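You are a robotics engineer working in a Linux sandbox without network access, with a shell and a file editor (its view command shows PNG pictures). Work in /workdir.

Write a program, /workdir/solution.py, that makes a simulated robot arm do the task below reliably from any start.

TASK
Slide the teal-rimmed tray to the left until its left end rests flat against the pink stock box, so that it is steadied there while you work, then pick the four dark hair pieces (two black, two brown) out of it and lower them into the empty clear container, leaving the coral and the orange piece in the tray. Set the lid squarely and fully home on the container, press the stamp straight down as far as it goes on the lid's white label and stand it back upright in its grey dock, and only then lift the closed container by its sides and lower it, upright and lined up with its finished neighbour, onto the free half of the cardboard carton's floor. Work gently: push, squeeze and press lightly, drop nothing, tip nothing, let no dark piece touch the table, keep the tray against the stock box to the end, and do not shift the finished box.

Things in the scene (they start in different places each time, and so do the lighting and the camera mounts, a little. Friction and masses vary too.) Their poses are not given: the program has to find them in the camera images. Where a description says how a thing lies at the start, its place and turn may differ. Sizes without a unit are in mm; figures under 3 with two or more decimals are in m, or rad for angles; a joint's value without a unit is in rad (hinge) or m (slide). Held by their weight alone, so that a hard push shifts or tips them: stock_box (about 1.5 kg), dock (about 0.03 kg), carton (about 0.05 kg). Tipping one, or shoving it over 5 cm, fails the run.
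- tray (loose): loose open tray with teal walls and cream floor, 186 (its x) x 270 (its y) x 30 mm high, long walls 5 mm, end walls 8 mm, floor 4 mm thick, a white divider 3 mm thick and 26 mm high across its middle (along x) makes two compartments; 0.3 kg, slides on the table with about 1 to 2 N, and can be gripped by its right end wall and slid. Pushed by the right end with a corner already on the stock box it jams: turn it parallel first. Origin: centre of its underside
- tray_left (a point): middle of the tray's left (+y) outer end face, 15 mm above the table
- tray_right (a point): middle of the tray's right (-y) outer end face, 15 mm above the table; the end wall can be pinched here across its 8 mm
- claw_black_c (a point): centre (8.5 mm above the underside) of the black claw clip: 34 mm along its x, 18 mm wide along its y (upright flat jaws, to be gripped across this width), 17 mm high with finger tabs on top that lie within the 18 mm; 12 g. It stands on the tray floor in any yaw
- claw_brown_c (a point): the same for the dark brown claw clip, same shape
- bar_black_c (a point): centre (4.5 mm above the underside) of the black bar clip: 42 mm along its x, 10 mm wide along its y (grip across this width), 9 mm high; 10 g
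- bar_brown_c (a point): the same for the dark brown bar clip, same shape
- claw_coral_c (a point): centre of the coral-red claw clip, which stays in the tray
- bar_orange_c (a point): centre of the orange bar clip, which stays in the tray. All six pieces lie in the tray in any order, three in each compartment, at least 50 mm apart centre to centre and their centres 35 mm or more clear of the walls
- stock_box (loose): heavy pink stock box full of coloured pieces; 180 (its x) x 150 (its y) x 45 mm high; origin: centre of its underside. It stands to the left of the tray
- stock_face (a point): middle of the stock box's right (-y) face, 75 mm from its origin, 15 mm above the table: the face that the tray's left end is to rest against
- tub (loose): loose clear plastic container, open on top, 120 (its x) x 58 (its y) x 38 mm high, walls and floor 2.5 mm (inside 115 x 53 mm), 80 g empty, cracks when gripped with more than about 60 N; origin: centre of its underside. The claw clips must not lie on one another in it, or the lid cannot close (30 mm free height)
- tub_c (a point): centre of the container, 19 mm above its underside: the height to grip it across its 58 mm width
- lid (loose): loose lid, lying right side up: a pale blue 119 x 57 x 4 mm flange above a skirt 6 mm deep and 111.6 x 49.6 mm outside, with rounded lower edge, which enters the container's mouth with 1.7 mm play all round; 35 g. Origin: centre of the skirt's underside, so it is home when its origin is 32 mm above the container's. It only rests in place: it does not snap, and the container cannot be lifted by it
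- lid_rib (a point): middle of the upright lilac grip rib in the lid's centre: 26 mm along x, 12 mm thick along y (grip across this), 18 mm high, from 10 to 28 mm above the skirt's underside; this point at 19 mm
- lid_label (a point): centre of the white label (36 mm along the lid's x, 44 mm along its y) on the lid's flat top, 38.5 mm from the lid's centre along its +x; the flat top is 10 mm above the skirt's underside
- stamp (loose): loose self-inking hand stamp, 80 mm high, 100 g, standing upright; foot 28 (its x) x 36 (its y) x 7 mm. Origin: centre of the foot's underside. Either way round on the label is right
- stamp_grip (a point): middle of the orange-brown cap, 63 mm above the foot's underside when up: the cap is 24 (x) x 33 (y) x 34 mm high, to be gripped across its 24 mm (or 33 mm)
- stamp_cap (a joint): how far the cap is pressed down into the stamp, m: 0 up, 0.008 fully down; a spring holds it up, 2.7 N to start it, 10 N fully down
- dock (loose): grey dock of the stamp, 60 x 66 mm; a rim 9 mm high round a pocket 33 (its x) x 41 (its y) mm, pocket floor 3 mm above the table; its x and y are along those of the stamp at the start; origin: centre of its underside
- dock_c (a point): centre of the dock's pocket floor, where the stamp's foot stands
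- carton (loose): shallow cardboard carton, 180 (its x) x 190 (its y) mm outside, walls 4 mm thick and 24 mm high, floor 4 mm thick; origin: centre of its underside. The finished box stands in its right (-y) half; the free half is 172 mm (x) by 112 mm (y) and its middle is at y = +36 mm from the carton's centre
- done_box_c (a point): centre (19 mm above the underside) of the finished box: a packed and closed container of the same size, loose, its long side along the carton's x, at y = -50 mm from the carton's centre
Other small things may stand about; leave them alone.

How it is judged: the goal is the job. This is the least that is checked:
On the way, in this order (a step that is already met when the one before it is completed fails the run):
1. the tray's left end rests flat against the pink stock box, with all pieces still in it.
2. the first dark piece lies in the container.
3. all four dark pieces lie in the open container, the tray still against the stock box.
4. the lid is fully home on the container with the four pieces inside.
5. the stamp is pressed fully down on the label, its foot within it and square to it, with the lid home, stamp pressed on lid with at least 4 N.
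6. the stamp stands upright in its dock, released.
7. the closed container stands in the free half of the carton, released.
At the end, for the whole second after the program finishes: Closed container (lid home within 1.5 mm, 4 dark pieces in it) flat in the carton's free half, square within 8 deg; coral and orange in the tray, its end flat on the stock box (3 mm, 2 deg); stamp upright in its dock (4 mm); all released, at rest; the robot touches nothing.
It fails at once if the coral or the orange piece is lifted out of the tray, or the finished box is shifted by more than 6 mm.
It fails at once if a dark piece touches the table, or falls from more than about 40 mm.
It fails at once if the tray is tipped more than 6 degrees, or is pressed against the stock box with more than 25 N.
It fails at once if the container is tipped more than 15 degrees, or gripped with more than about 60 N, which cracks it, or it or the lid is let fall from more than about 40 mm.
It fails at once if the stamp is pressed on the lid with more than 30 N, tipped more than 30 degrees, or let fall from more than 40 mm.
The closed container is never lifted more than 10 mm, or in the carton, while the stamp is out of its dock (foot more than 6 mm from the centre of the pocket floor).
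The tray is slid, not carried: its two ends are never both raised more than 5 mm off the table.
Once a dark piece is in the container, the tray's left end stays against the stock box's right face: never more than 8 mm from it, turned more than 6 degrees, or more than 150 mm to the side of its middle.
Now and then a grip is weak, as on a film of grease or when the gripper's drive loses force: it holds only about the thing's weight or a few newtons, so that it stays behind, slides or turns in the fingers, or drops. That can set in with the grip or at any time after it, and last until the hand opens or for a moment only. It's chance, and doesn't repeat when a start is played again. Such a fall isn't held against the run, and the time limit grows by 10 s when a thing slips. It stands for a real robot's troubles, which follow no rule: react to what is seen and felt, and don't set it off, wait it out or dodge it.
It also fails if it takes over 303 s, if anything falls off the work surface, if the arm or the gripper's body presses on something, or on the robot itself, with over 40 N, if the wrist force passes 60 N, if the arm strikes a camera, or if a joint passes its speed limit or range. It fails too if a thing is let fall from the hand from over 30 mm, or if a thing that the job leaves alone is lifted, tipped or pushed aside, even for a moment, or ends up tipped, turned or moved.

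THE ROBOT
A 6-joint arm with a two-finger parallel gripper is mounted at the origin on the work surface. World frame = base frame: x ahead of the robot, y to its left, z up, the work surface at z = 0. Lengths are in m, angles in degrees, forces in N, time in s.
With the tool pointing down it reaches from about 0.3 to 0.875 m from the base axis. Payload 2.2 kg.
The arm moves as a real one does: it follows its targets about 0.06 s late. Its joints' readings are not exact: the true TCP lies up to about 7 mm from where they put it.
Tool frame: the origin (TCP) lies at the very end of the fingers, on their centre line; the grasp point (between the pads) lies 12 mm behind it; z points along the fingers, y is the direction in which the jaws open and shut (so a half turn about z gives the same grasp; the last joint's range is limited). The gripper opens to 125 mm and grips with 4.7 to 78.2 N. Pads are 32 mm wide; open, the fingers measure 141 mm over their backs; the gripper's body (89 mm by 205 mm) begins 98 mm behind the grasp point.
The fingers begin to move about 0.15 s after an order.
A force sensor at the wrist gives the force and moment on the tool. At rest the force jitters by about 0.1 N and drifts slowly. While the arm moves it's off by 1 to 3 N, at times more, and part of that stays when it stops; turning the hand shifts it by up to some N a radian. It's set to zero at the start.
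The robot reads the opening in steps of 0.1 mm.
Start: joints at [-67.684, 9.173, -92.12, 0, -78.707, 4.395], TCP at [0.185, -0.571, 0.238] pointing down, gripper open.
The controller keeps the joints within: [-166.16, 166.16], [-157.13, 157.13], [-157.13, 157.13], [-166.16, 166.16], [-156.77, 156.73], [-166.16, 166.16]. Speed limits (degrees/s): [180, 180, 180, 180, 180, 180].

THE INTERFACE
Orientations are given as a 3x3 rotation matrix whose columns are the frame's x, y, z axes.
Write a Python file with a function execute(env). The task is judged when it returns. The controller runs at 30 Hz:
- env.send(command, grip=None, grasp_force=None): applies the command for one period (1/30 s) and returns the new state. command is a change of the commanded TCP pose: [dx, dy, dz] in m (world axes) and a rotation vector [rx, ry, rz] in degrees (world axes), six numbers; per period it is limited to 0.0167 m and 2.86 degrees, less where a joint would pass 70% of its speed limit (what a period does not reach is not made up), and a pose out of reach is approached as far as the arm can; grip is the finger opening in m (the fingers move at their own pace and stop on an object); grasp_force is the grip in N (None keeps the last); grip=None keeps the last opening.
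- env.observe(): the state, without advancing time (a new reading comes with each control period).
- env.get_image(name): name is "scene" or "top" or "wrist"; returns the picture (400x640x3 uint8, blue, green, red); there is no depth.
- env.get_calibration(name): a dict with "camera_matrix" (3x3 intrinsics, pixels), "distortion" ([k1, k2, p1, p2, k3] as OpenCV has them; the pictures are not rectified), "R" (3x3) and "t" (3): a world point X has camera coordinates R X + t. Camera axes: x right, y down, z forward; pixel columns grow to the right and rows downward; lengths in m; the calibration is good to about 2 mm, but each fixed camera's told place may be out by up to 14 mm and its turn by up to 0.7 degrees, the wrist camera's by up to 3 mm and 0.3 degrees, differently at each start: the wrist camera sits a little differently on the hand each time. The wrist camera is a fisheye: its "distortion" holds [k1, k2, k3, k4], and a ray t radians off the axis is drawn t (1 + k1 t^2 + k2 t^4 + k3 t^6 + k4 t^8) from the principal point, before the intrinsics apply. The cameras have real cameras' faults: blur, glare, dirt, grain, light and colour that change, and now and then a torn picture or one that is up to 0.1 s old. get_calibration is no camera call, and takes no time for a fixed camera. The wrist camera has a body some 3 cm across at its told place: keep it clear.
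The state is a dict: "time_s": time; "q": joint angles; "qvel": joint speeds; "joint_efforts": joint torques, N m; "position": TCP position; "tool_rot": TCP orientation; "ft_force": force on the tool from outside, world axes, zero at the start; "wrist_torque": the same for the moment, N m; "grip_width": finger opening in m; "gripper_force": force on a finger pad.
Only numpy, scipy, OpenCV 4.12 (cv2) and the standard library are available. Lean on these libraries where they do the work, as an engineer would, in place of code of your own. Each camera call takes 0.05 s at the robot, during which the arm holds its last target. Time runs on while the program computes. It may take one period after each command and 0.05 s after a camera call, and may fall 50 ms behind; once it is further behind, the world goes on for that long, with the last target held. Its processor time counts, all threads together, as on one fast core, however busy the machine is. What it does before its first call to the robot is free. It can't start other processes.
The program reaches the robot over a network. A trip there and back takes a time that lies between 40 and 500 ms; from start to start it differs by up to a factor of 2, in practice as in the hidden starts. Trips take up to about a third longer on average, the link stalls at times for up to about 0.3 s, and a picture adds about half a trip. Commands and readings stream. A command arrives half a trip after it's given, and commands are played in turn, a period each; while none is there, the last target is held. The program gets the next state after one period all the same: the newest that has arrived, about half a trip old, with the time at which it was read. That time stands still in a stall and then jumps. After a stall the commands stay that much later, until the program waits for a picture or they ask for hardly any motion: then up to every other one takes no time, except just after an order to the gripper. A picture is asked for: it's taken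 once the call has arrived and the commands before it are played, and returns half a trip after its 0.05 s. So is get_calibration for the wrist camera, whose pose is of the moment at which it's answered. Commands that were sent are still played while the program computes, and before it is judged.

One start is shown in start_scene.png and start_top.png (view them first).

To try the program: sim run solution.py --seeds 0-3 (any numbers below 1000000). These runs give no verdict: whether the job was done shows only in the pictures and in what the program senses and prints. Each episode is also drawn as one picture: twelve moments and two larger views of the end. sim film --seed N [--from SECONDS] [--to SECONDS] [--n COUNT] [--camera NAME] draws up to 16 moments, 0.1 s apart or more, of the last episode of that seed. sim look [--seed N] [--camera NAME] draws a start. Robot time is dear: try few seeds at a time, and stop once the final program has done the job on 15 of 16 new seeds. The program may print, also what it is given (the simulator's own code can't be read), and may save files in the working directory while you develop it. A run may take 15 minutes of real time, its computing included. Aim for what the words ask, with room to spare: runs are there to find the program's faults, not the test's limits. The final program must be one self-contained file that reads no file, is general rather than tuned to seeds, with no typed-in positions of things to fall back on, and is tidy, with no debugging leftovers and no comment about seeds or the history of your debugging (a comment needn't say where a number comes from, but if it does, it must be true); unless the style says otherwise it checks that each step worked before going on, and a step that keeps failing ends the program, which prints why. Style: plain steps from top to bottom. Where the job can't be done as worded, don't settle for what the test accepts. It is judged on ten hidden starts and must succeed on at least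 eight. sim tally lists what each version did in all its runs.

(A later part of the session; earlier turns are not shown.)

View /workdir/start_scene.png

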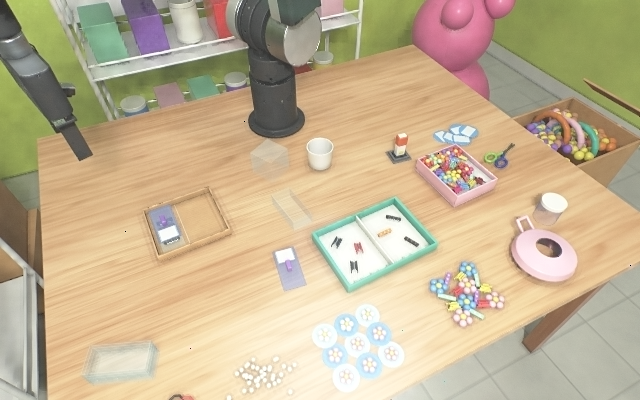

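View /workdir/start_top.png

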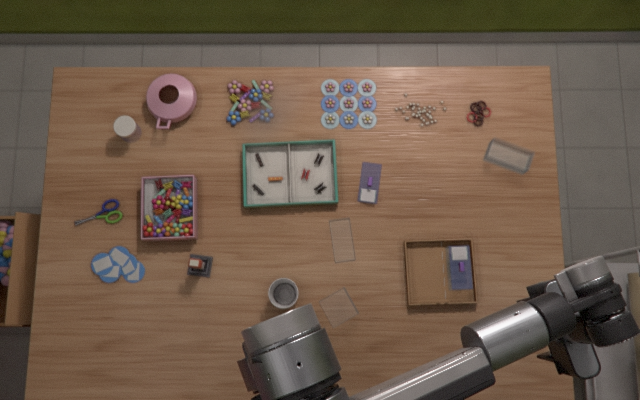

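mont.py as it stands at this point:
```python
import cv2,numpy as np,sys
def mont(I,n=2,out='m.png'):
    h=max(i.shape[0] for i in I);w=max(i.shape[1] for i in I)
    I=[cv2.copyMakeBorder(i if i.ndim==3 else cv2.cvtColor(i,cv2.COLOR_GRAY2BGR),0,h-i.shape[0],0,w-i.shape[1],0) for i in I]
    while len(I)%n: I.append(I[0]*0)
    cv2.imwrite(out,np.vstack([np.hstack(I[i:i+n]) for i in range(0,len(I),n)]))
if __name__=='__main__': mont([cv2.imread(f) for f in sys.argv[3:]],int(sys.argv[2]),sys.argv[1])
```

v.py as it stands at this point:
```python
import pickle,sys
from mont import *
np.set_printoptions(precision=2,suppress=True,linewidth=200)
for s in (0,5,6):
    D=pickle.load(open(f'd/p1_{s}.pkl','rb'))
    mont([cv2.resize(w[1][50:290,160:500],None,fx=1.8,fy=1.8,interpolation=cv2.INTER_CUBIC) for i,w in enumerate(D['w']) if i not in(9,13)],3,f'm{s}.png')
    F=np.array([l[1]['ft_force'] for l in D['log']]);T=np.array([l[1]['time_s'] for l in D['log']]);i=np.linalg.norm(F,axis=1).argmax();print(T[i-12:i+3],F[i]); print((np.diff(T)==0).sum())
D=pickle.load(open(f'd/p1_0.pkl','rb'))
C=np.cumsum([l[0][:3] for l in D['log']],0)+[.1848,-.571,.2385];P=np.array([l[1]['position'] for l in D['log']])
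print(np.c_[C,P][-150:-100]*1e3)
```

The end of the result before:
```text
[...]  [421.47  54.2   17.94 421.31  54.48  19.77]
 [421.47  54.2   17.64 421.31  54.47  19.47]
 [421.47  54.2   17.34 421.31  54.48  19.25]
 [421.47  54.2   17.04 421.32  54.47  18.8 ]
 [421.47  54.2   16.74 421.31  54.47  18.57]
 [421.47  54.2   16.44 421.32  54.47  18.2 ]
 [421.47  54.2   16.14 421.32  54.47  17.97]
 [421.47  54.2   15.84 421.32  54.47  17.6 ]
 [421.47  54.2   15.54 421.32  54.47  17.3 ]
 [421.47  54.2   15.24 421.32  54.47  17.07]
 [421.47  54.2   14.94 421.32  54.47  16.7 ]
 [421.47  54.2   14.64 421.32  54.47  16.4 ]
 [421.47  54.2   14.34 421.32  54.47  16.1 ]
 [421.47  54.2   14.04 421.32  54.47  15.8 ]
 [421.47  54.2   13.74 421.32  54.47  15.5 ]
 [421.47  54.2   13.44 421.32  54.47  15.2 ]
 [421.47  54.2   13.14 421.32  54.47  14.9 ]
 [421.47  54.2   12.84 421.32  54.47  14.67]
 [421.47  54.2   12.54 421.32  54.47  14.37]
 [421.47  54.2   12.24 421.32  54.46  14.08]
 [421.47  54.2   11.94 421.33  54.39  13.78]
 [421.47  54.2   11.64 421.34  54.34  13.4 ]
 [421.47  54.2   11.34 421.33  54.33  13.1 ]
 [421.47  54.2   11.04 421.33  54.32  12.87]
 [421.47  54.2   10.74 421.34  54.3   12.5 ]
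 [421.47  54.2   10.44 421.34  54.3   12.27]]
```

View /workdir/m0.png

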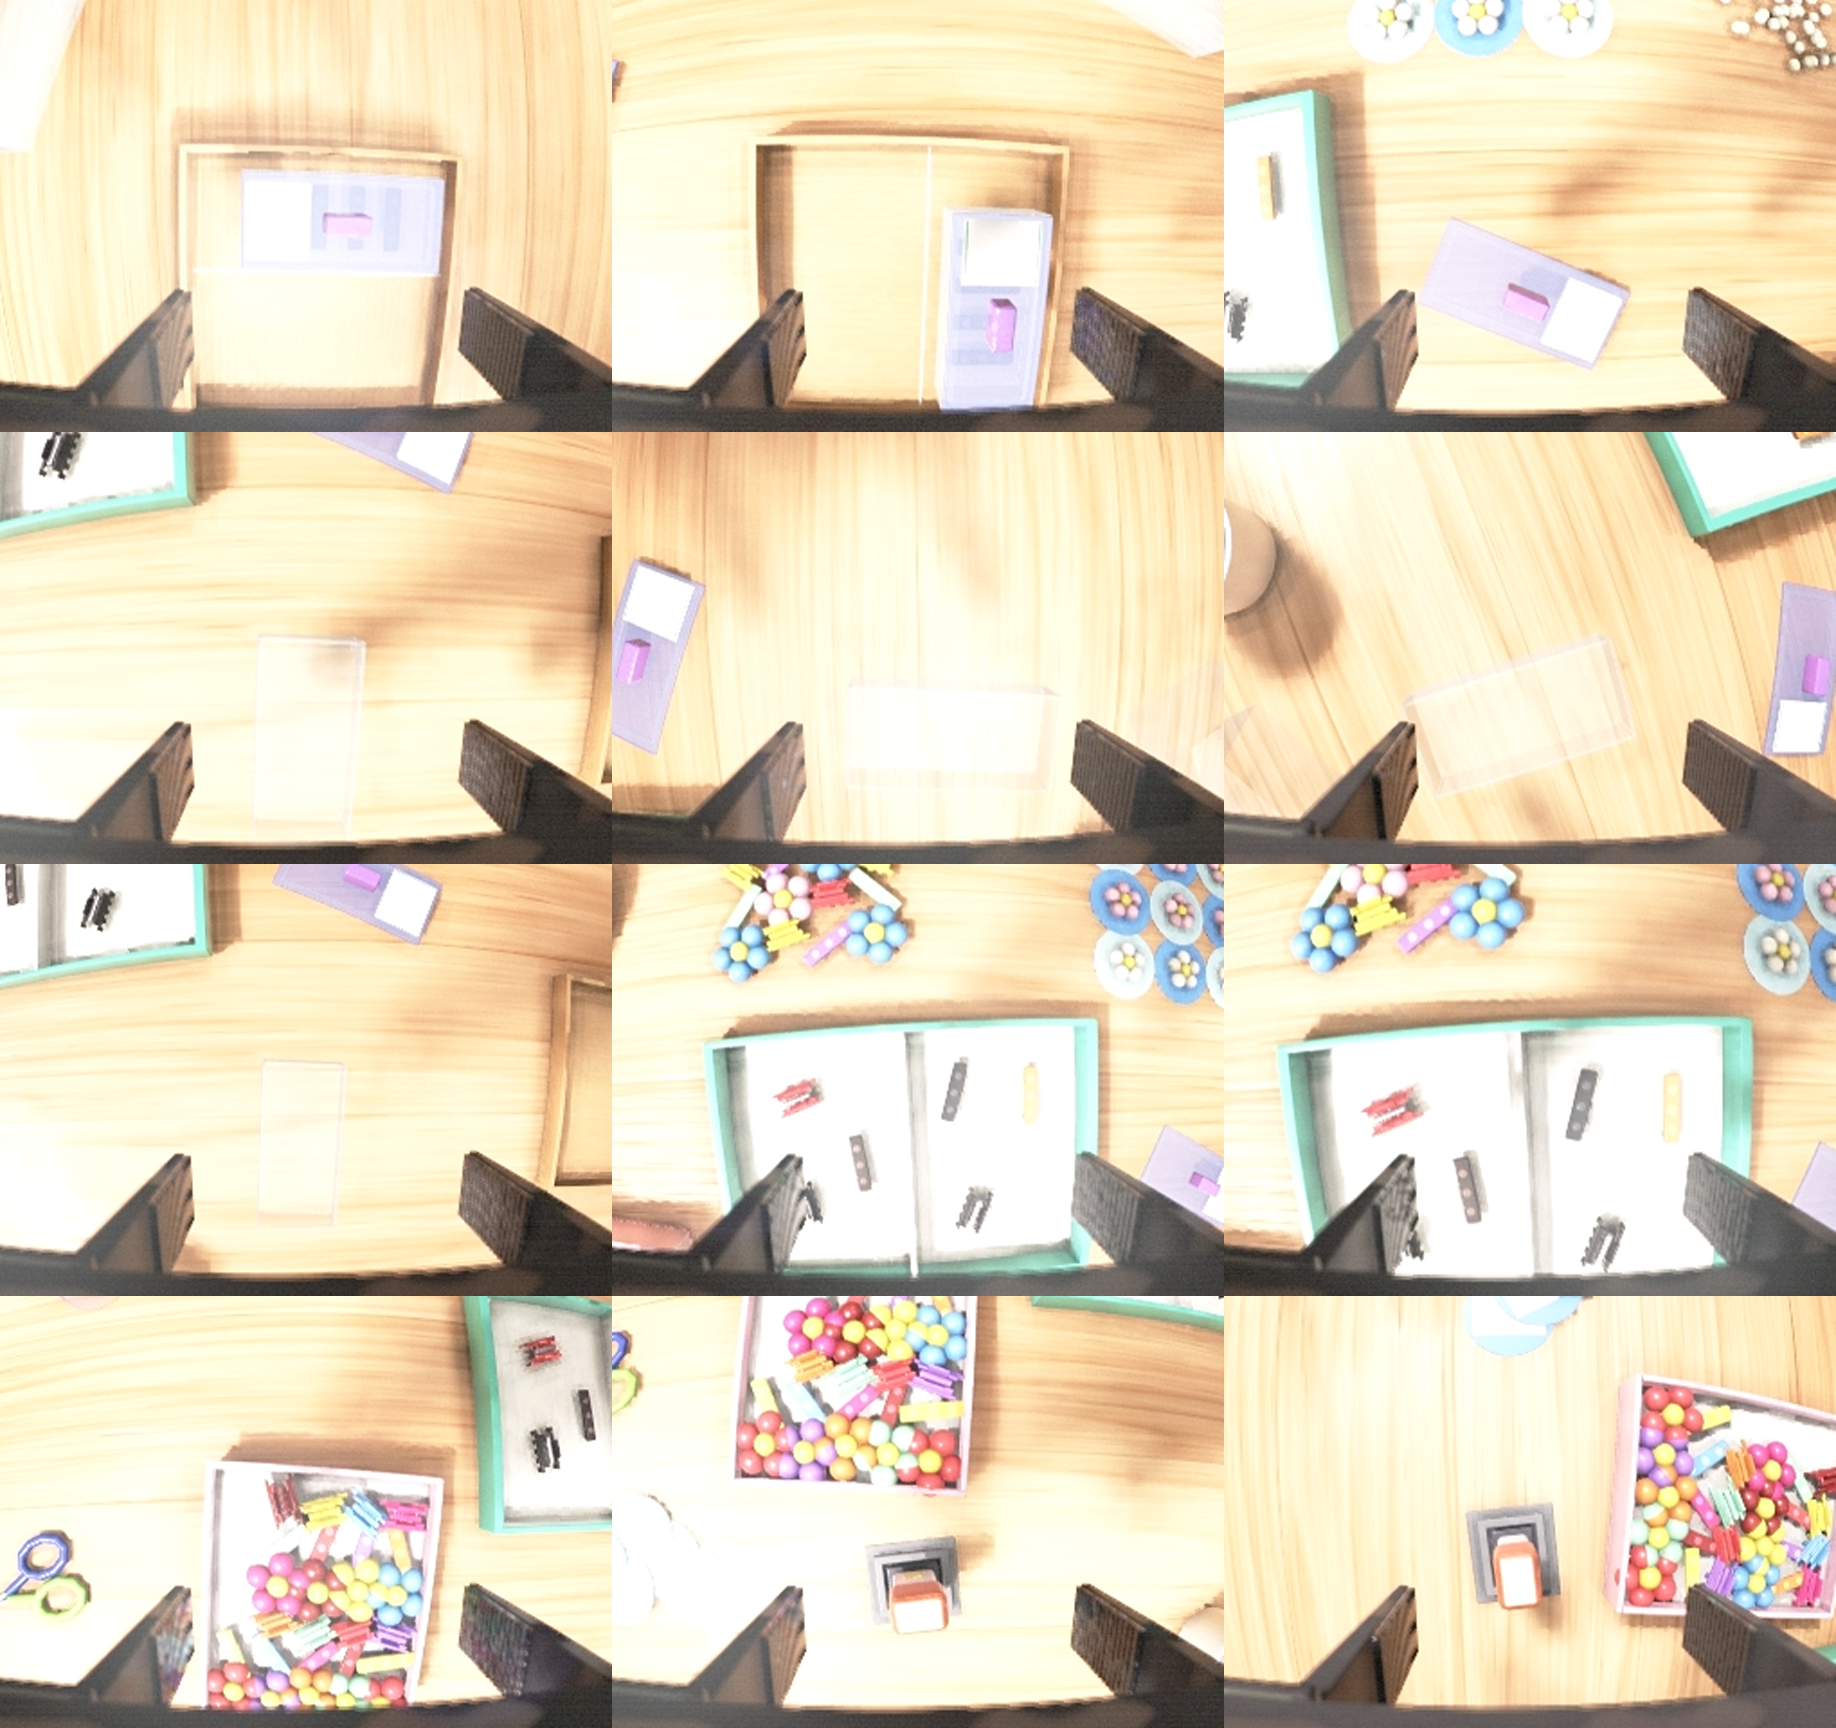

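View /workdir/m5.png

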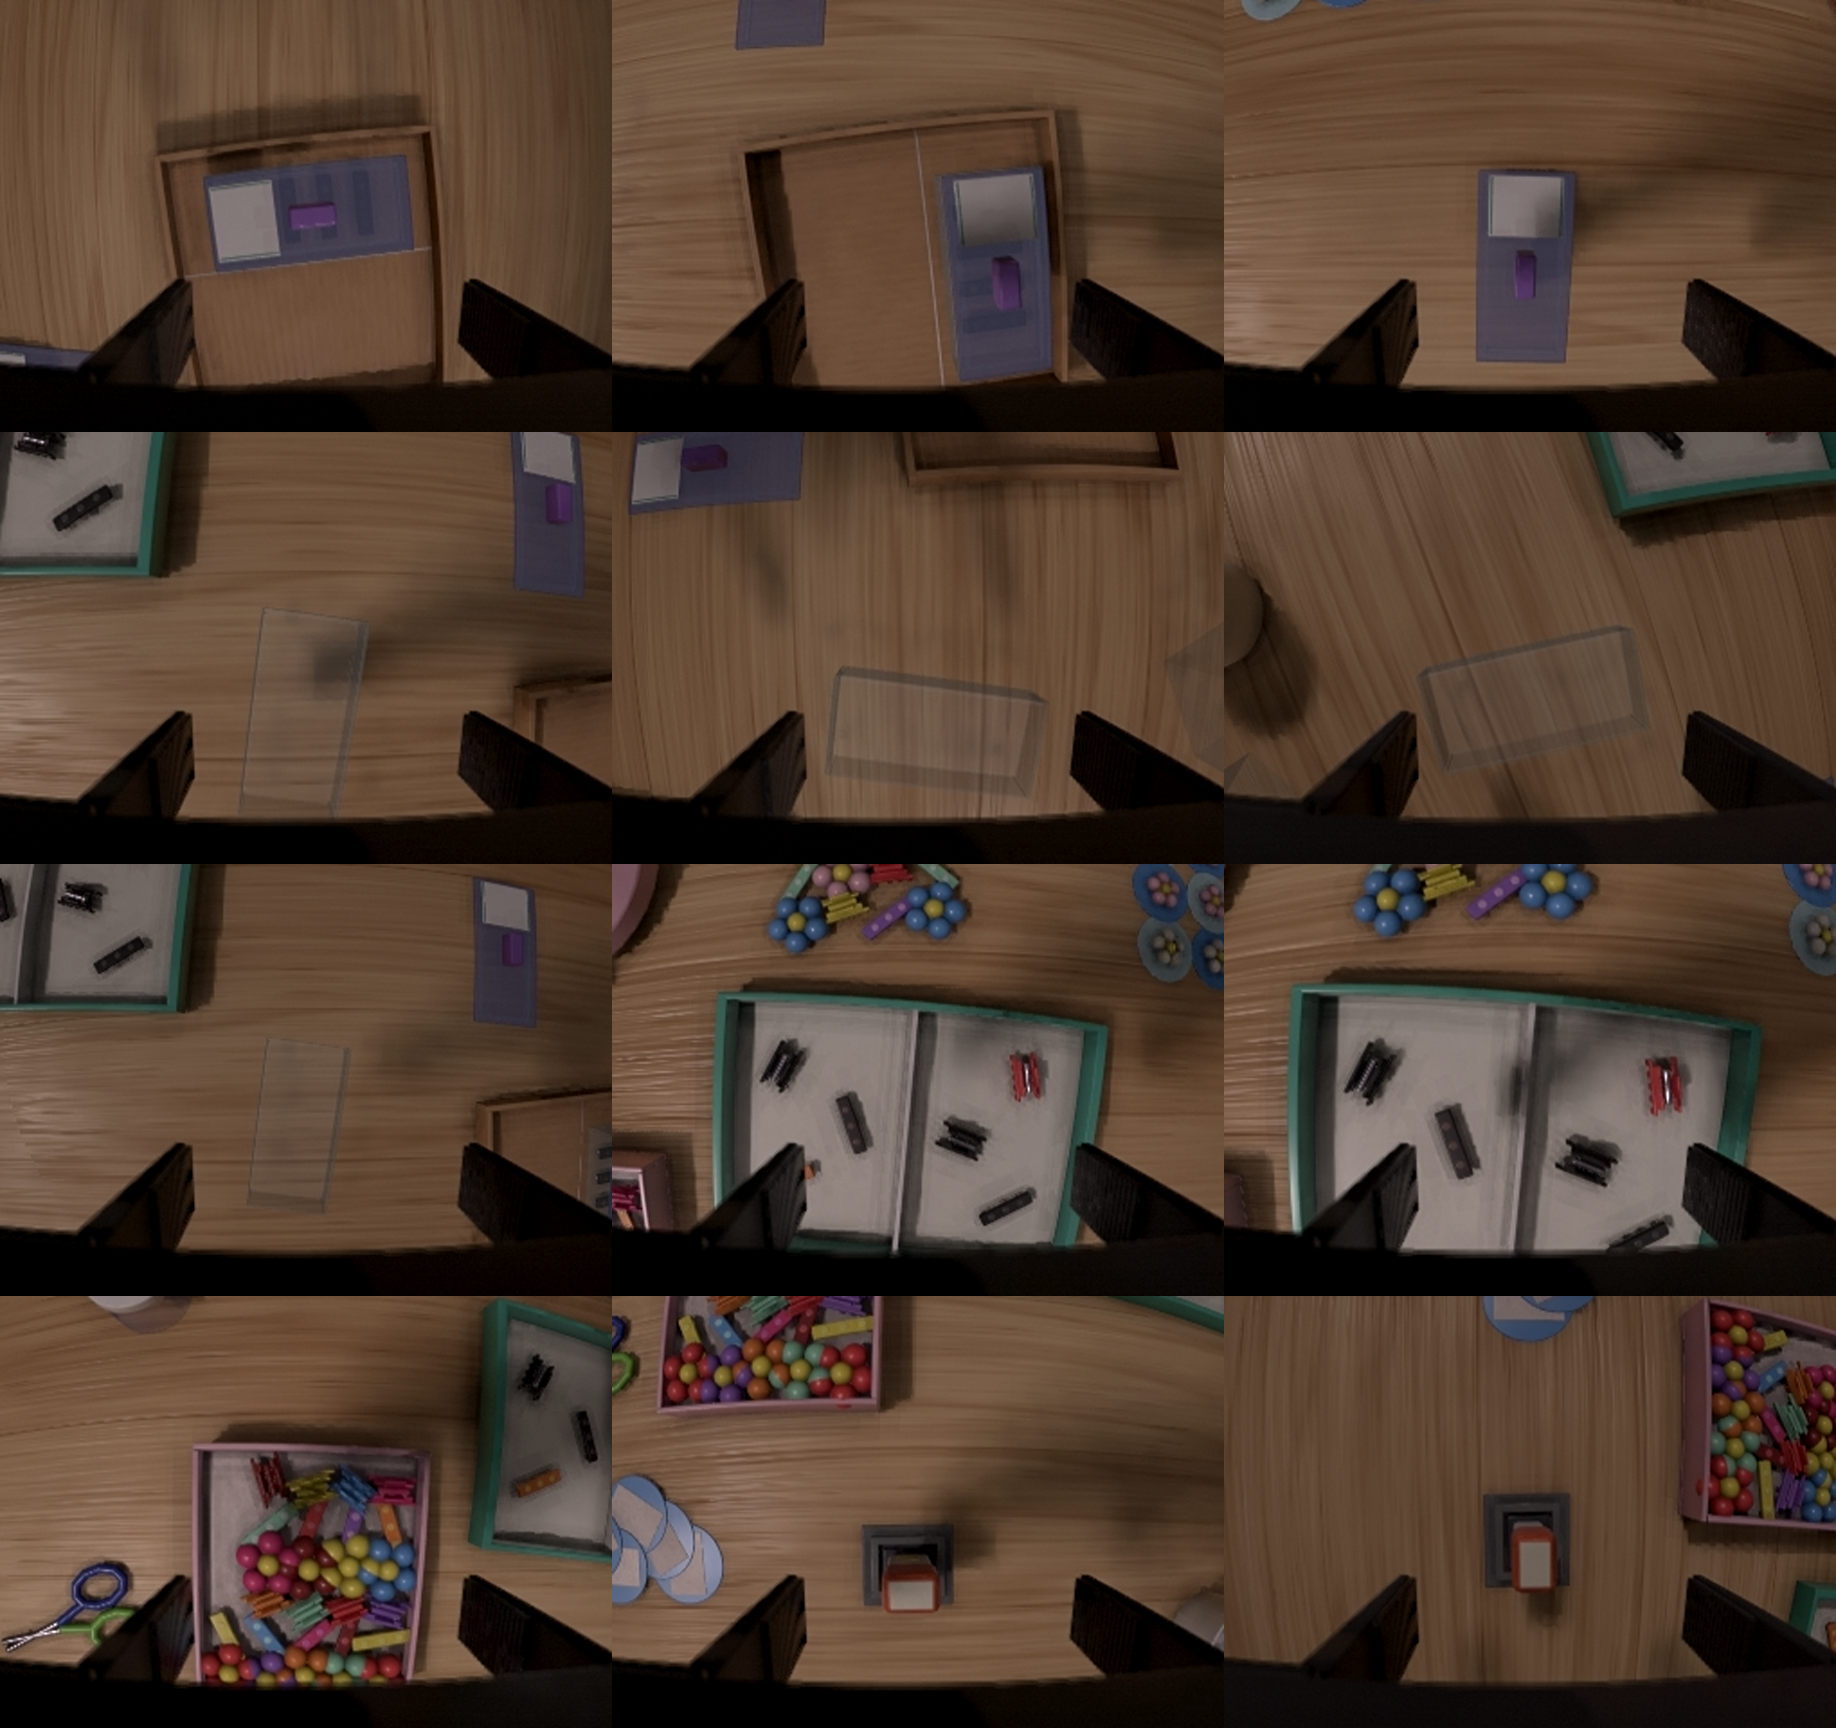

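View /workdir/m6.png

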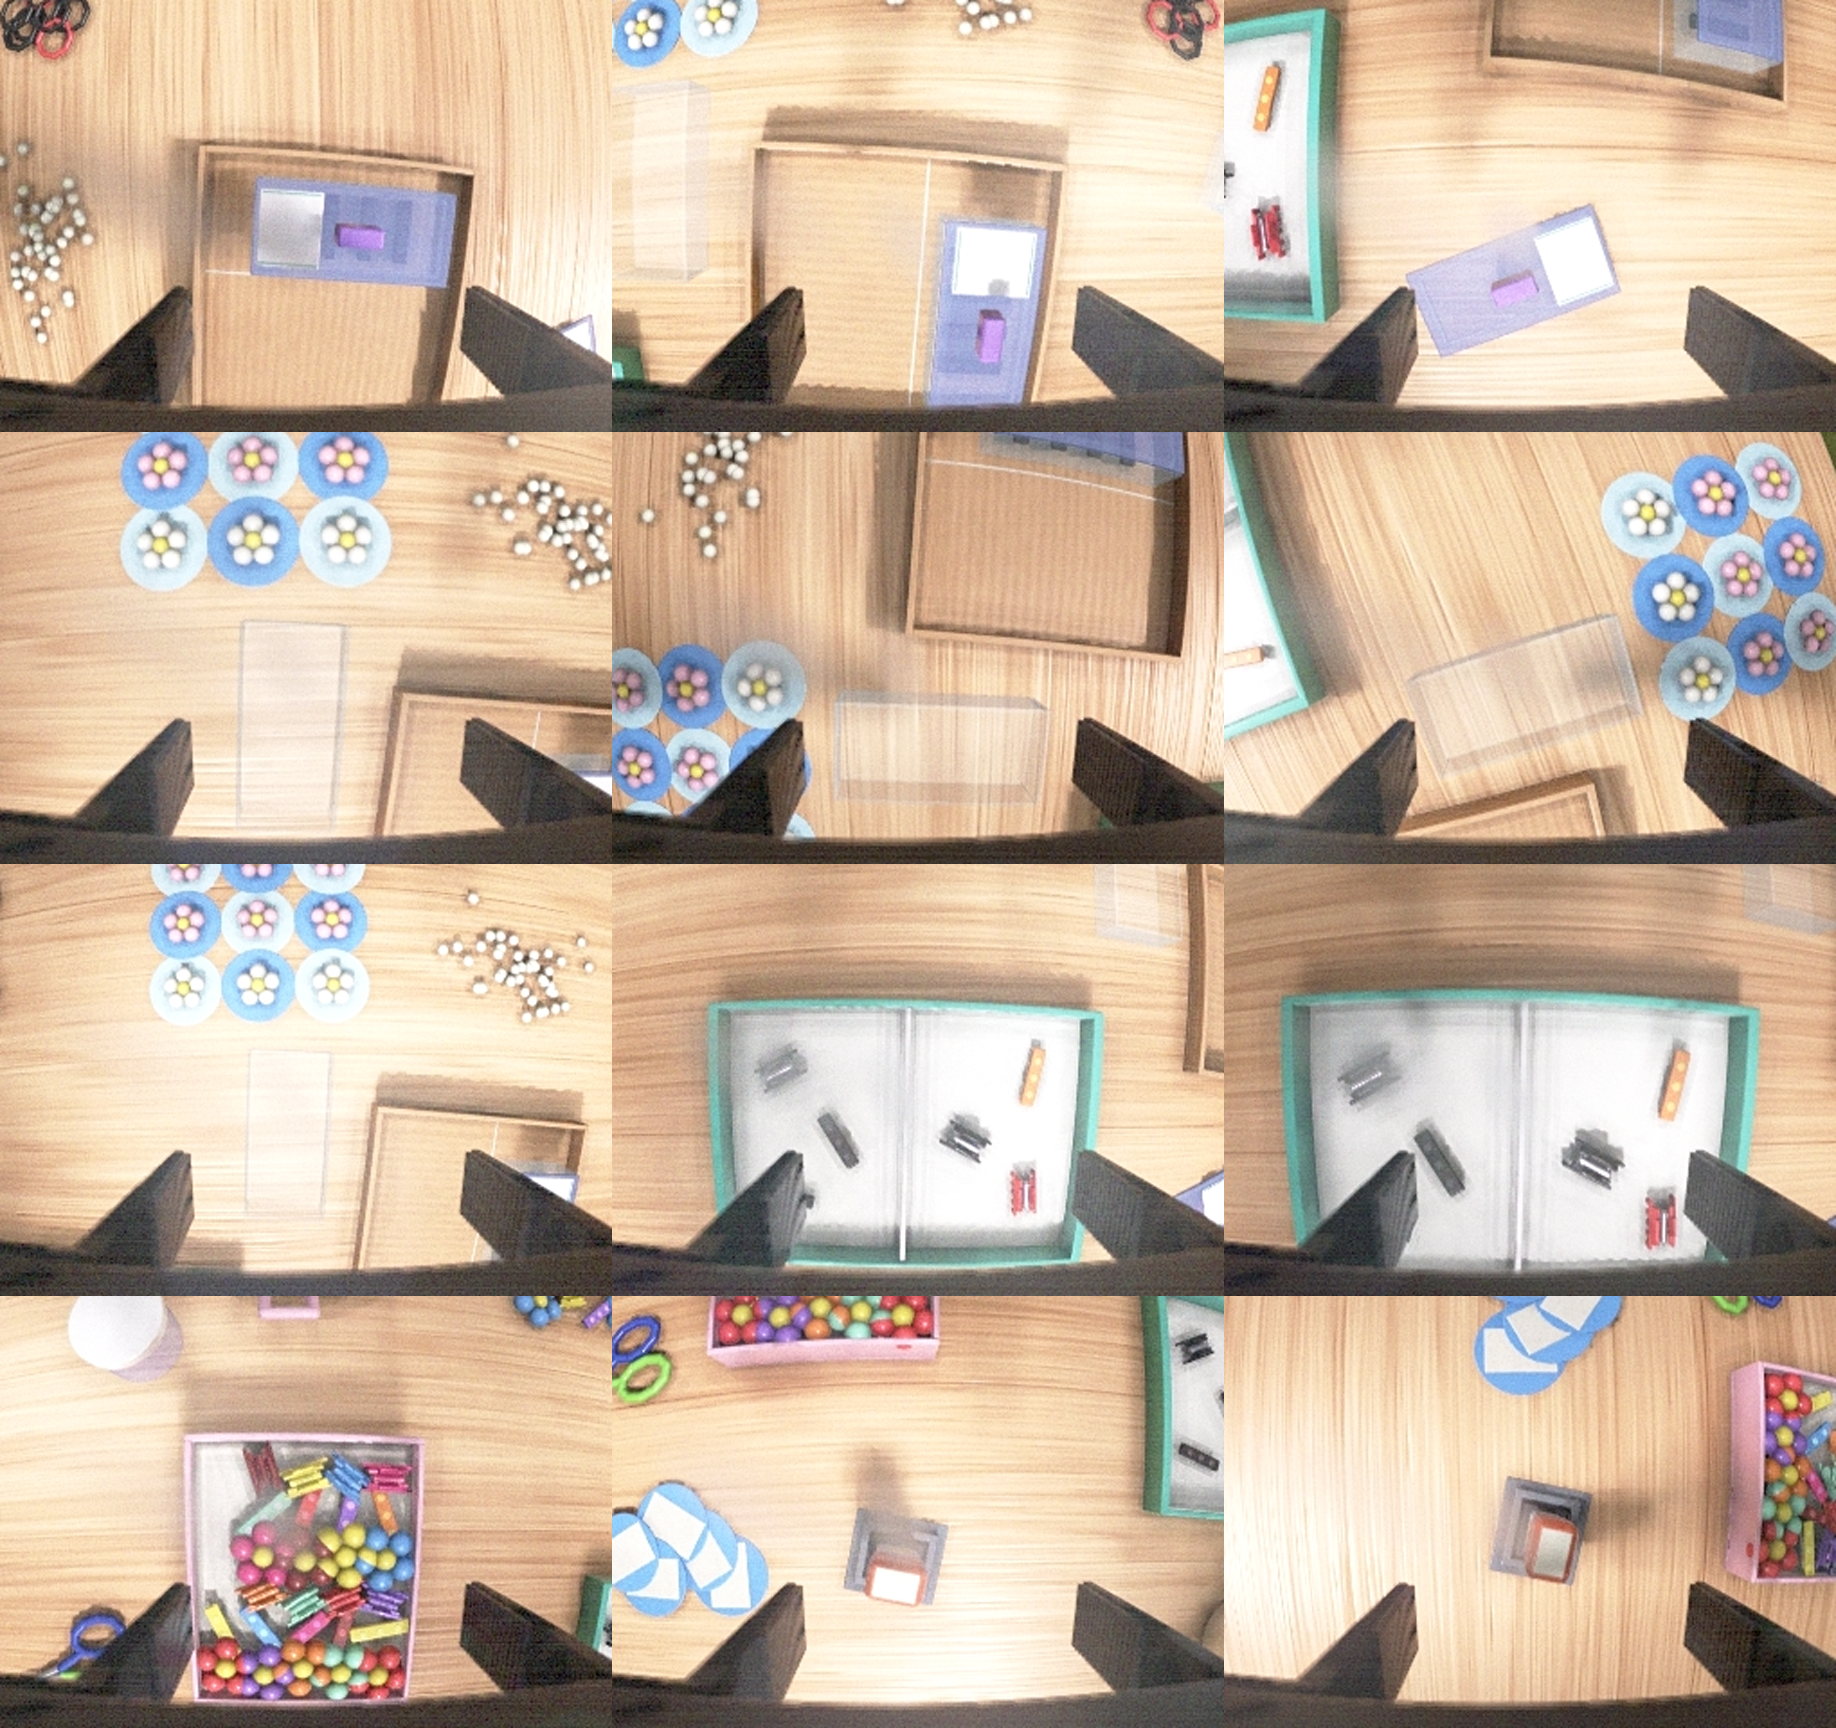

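```bash
cd /workdir; cat > a_vision.py <<'E'
"""Pack four dark hair pieces into a container, close it, stamp it and put it in the carton.

The fixed cameras say roughly where things are, the wrist camera measures each one from straight
above, and heights are found by touch. Lengths are in m, angles in degrees, forces in N.
"""
from dataclasses import dataclass, replace

import cv2
import numpy as np
from scipy import ndimage, optimize
from scipy.spatial.transform import Rotation

MM = 0.001


class StepFailed(Exception):
    """A step cannot be completed; the message says why."""


# ---------------------------------------------------------------- geometry

def rot(yaw):
    c, s = np.cos(np.radians(yaw)), np.sin(np.radians(yaw))
    return np.array([[c, -s], [s, c]])


def wrap(angle, period=360):
    return (angle + period / 2) % period - period / 2


@dataclass(frozen=True)
class Shape:
    """An upright box, and how its colour differs from what lies round it."""
    name: str
    size: tuple     # along its x, y, z
    colour: tuple   # weights on log blue, green, red: the sum steps up on entering the outline
    step: float     # a step of this height is a clear edge


BLUE, TEAL, PINK = (1, -0.5, -0.5), (0, 1, -1), (0.5, -1, 0.5)
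GREY, DARK, RED, WHITE = (1, 0, -1.6), (0, 0, -1), (-0.5, -0.5, 1), (0, 1, 0)

TRAY = Shape("tray", (0.186, 0.270, 0.030), TEAL, 0.15)
STOCK = Shape("stock box", (0.180, 0.150, 0.045), PINK, 0.04)
TUB = Shape("container", (0.120, 0.058, 0.038), BLUE, 0.04)
LID = Shape("lid", (0.119, 0.057, 0.004), BLUE, 0.12)
DOCK = Shape("dock", (0.060, 0.066, 0.003), GREY, 0.25)
CAP_TOP = Shape("stamp", (0.019, 0.028, 0.0), WHITE, 0.15)
CLAW = Shape("claw clip", (0.034, 0.018, 0.012), DARK, 0.4)
BAR = Shape("bar clip", (0.042, 0.010, 0.008), DARK, 0.4)

SKIRT = 0.006           # underside of the lid's flange when the lid lies on the table
TUB_RIM = 0.038         # the same when the lid is home


@dataclass(frozen=True, eq=False)
class Thing:
    """A shape at a place: z is its underside, score (up to 1) how well its outline was seen."""
    shape: Shape
    xy: np.ndarray
    yaw: float
    z: float = 0.0
    score: float = 0.0

    def point(self, x, y):
        return self.xy + rot(self.yaw) @ (x, y)

    def local(self, points):
        return (points - self.xy) @ rot(self.yaw)

    def distance(self, points):
        """How far points lie outside the footprint; negative inside."""
        return (np.abs(self.local(points)) - np.array(self.shape.size[:2]) / 2).max(axis=-1)

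    def outline(self, count=24, extent=1.0):
        """Points along the four sides (4 x count x 2) and the sides' normals (4 x 1 x 2)."""
        normals = np.array([[[1, 0]], [[-1, 0]], [[0, 1]], [[0, -1]]])
        along = np.linspace(-extent, extent, count)[:, None] * normals[..., ::-1]
        turn = rot(self.yaw).T
        return self.xy + ((normals + along) * self.shape.size[:2] / 2) @ turn, normals @ turn


# ---------------------------------------------------------------- vision

class View:
    """A picture with the pose of the camera that took it. Hidden pixels are NaN."""

    def __init__(self, image, calibration, fisheye=False):
        self.K, self.distortion, self.R, self.t = (
            np.array(calibration[key], float) for key in ("camera_matrix", "distortion", "R", "t"))
        self.centre = -self.R.T @ self.t
        self.fisheye = fisheye
        self.log = np.log(cv2.GaussianBlur(image.astype(np.float32), (0, 0), 0.6) + 12)

    def project(self, points):
        in_camera = points.reshape(-1, 1, 3) @ self.R.T + self.t
        lens = cv2.fisheye if self.fisheye else cv2
        pixels = lens.projectPoints(in_camera, np.zeros(3), np.zeros(3), self.K, self.distortion)[0]
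        return pixels.reshape(*points.shape[:-1], 2)

    def pixels(self, xy, z):
        return self.project(np.concatenate([xy, np.broadcast_to(z, xy[..., :1].shape)], axis=-1))

    def sample(self, colour, xy, z):
        """The colour measure at world points."""
        at = np.moveaxis(self.pixels(xy, z), -1, 0)[::-1]
        return sum(weight * ndimage.map_coordinates(self.log[..., i], at, order=1, cval=np.nan)
                   for i, weight in enumerate(colour) if weight)

    def plan(self, colour, centre, reach, z, cell):
        """The colour measure on a square of a level plane; rows run along x, columns along y."""
        block = 4
        count = 2 * int(np.ceil(reach / cell / block))
        ticks = (np.arange(count) - (count - 1) / 2) * cell * block
        pixels = self.pixels(centre + grid(ticks, ticks), z).astype(np.float32)
        pixels = cv2.resize(pixels, None, fx=block, fy=block)
        return cv2.remap(self.log @ np.float32(colour), pixels, None, cv2.INTER_LINEAR,
                         borderValue=np.nan)


def grid(xs, ys):
    return np.stack(np.meshgrid(xs, ys, indexing="ij"), axis=-1)


def search(view, shape, centre, radius, yaws, z, cell, count=1):
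    """The best few places within radius of centre where the shape's outline shows."""
    half = np.array(shape.size[:2]) / 2 / cell
    top_scale = (view.centre[2] - z) / (view.centre[2] - z - shape.size[2])
    plan = view.plan(shape.colour, centre, (radius + np.hypot(*half) * cell) * top_scale, z, cell)
    middle = (len(plan) - 1) / 2
    ticks = np.arange(-int(radius / cell), int(radius / cell) + 1, dtype=np.float32)
    places = grid(ticks, ticks)
    outside = np.linalg.norm(places, axis=-1) * cell > radius
    found = []
    for yaw in yaws:
        turn = cv2.getRotationMatrix2D((middle, middle), -float(yaw), 1)
        turned = cv2.warpAffine(plan, turn, plan.shape, borderValue=np.nan)
        eye = (view.centre[:2] - centre) @ rot(yaw) / cell
        sides = []
        for axis in (0, 1):
            rise = np.tanh(2 * np.gradient(turned, axis=axis) / shape.step)
            length = int(2 * half[1 - axis]) | 1
            rise = cv2.blur(cv2.patchNaNs(rise, 0), (1, length) if axis else (length, 1))
            for sign in (1, -1):
                # A side that faces the camera ends at its lower edge, any other at its upper edge.
                side = places + np.float32(sign * half * np.eye(2)[axis] - eye)
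                side *= np.where(sign * side[..., axis, None] > 0, np.float32(top_scale), 1)
                side += np.float32(eye + middle)
                sides.append(-sign * cv2.remap(rise, side[..., 1], side[..., 0], cv2.INTER_LINEAR))
        score = (np.mean(sides, axis=0) + np.min(sides, axis=0)) / 2
        score[outside] = -1
        for _ in range(count):
            _, best, _, (j, i) = cv2.minMaxLoc(score)
            found.append(Thing(shape, centre + rot(yaw) @ places[i, j] * cell, yaw, z, best))
            cv2.circle(score, (j, i), int(2 * half.min()), -1, -1)
    kept = []
    for thing in sorted(found, key=lambda thing: -thing.score):
        if all(other.distance(thing.xy) > half.min() * cell for other in kept):
            kept.append(thing)
    return kept[:count]


def edge_steps(view, thing, width):
    """The colour step across the outline (4 x count); NaN where it is hidden."""
    points, normals = thing.outline(extent=0.9)
    facing = np.sum((view.centre[:2] - points) * normals, axis=-1, keepdims=True) > 0
    z = thing.z + np.where(facing, 0, thing.shape.size[2])
    pair = np.array([points - width * normals, points + width * normals])
    inside, outside = view.sample(thing.shape.colour, pair, z)
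    return (inside - outside) / thing.shape.step


def refine(view, thing, height_doubt=10 * MM):
    """Fit an outline closely; its apparent size corrects its height."""
    lever = np.radians(max(thing.shape.size) / 2)

    def moved(p):
        return replace(thing, xy=thing.xy + p[:2] * MM, yaw=thing.yaw + p[2] * MM / lever,
                       z=thing.z + p[3] * height_doubt / 3)

    def cost(p, width):
        return -np.nansum(np.arcsinh(edge_steps(view, moved(p), width))) + 0.2 * p[3] ** 2

    p = np.zeros(4)
    for width in (2.0, 0.9):
        simplex = p + np.vstack([np.zeros(4), width * np.eye(4)])
        p = optimize.minimize(cost, p, args=(width * MM,), method="Nelder-Mead", options=dict(
            initial_simplex=simplex, xatol=0.08, fatol=0.2, maxfev=120)).x
    steps = np.ma.masked_invalid(np.tanh(edge_steps(view, moved(p), 1.5 * MM)))
    sides = steps.mean(axis=1)[steps.count(axis=1) >= 6]
    return replace(moved(p), score=(sides.mean() + sides.min()) / 2 if len(sides) >= 3 else 0.0)
E
cat > t1.py <<'E'
from a_vision import *
from mont import mont
import pickle,time,sys
cal=pickle.load(open('d/p1_0.pkl','rb'))['cal']
def draw(im,v,t,col,k=1,off=(0,0),txt=True):
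    p=(v.pixels(t.outline(8)[0],t.z+t.shape.size[2])-off+.5)*k-.5
    cv2.polylines(im,list(np.round(p*16).astype(np.int32)),False,col,1,cv2.LINE_AA,4)
    if txt:cv2.putText(im,'%.2f'%t.score,tuple(p[0,0].astype(int)),0,.4,col)
if __name__=='__main__':
  out=[];cam=sys.argv[1]
  for s in range(int(sys.argv[2]),int(sys.argv[3])):
    im=cv2.imread(f'L/{cam}_{s}.png');v=View(im,cal[cam]);t0=time.process_time();r=''
    for sh,y,col,n in((TRAY,range(-15,16,3),(0,255,0),1),(STOCK,range(-15,16,3),(255,0,255),1),(TUB,range(-20,21,4),(255,255,255),1),(LID,range(-90,90,5),(255,0,0),2),(DOCK,range(-42,43,7),(0,0,255),1)):
        c=search(v,sh,np.array([.5,0]),.6,y,0,.003,n+2)
        for t in c[:n]:draw(im,v,t,col)
        r+=f' {sh.name} '+' '.join('%.2f'%t.score for t in c)
    print(s,r,round(time.process_time()-t0,1));out.append(im[60:330,80:540] if cam=='top' else im)
  mont(out,4)
E
python3 t1.py top 0 24
```

View /workdir/m.png

```text
0  tray 0.75 0.21 0.14 stock box 0.80 0.21 0.21 container 1.00 0.88 0.57 lid 0.96 0.84 0.73 0.72 dock 0.69 0.68 0.59 2.0
1  tray 0.87 0.15 0.14 stock box 0.92 0.26 0.18 container 1.00 0.99 0.65 lid 0.95 0.85 0.75 0.69 dock 0.75 0.67 0.59 1.8
2  tray 0.91 0.17 0.13 stock box 0.85 0.26 0.24 container 0.99 0.96 0.84 lid 0.95 0.92 0.75 0.71 dock 0.75 0.69 0.55 1.8
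3  tray 0.81 0.16 0.15 stock box 0.74 0.28 0.27 container 0.99 0.88 0.82 lid 0.94 0.89 0.74 0.67 dock 0.63 0.56 0.55 1.9
4  tray 0.83 0.14 0.13 stock box 0.94 0.24 0.22 container 0.99 0.97 0.73 lid 0.94 0.90 0.78 0.69 dock 0.69 0.69 0.57 2.0
5  tray 0.90 0.13 0.13 stock box 0.88 0.24 0.21 container 1.00 0.87 0.84 lid 0.95 0.89 0.73 0.68 dock 0.68 0.63 0.56 2.0
6  tray 0.92 0.18 0.17 stock box 0.92 0.32 0.30 container 0.99 0.95 0.77 lid 0.94 0.83 0.78 0.71 dock 0.77 0.72 0.62 2.1
7  tray 0.87 0.20 0.13 stock box 0.92 0.20 0.15 container 1.00 0.88 0.73 lid 0.96 0.86 0.79 0.69 dock 0.77 0.72 0.58 2.0
8  tray 0.94 0.22 0.16 stock box 0.91 0.22 0.21 container 1.00 0.90 0.88 lid 0.95 0.88 0.78 0.73 dock 0.76 0.70 0.59 2.2
9  tray 0.85 0.16 0.15 stock box 0.79 0.32 0.29 container 0.99 0.97 0.91 lid 0.94 0.91 0.70 0.66 dock 0.66 0.55 0.49 2.0
10  tray 0.92 0.14 0.13 stock box 0.91 0.22 0.19 container 1.00 0.98 0.94 lid 0.95 0.85 0.77 0.71 dock 0.75 0.72 0.59 2.0
11  tray 0.75 0.12 stock box 0.68 0.29 0.28 container 0.99 0.69 0.65 lid 0.82 0.75 0.72 0.62 dock 0.74 0.61 0.55 2.2
12  tray 0.94 0.16 0.13 stock box 0.86 0.25 0.17 container 0.99 0.92 0.67 lid 0.95 0.91 0.75 0.71 dock 0.71 0.67 0.59 2.1
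13  tray 0.91 0.15 0.13 stock box 0.67 0.25 0.25 container 0.99 0.95 0.90 lid 0.93 0.88 0.71 0.66 dock 0.64 0.56 0.49 1.9
14  tray 0.93 0.17 0.11 stock box 0.91 0.20 0.13 container 0.99 0.73 0.70 lid 0.93 0.85 0.77 0.69 dock 0.72 0.70 0.58 1.9
15  tray 0.92 0.18 0.15 stock box 0.95 0.23 0.22 container 1.00 0.93 0.67 lid 0.95 0.87 0.76 0.70 dock 0.73 0.69 0.59 1.9
16  tray 0.84 0.17 0.15 stock box 0.94 0.25 0.22 container 0.98 0.96 0.67 lid 0.95 0.88 0.79 0.70 dock 0.68 0.63 0.59 2.0
17  tray 0.94 0.15 0.13 stock box 0.89 0.23 0.21 container 0.99 0.99 0.94 lid 0.95 0.80 0.76 0.72 dock 0.69 0.69 0.57 2.0
18  tray 0.87 0.16 0.16 stock box 0.95 0.28 0.27 container 1.00 0.93 0.91 lid 0.97 0.91 0.77 0.73 dock 0.74 0.64 0.57 1.8
19  tray 0.92 0.13 0.13 stock box 0.93 0.25 0.22 container 1.00 0.94 0.91 lid 0.94 0.90 0.76 0.70 dock 0.71 0.71 0.60 2.0
20  tray 0.93 0.15 0.15 stock box 0.89 0.21 0.20 container 1.00 0.98 0.97 lid 0.96 0.84 0.77 0.70 dock 0.73 0.69 0.61 1.8
21  tray 0.91 0.17 0.16 stock box 0.84 0.27 0.23 container 1.00 0.95 0.89 lid 0.93 0.92 0.68 0.68 dock 0.71 0.69 0.56 1.8
22  tray 0.88 0.15 0.14 stock box 0.87 0.21 0.19 container 1.00 0.93 0.90 lid 0.92 0.84 0.75 0.72 dock 0.78 0.72 0.59 1.7
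23  tray 0.89 0.16 0.13 stock box 0.95 0.27 0.24 container 0.97 0.75 0.72 lid 0.95 0.85 0.77 0.67 dock 0.74 0.69 0.58 2.3
```

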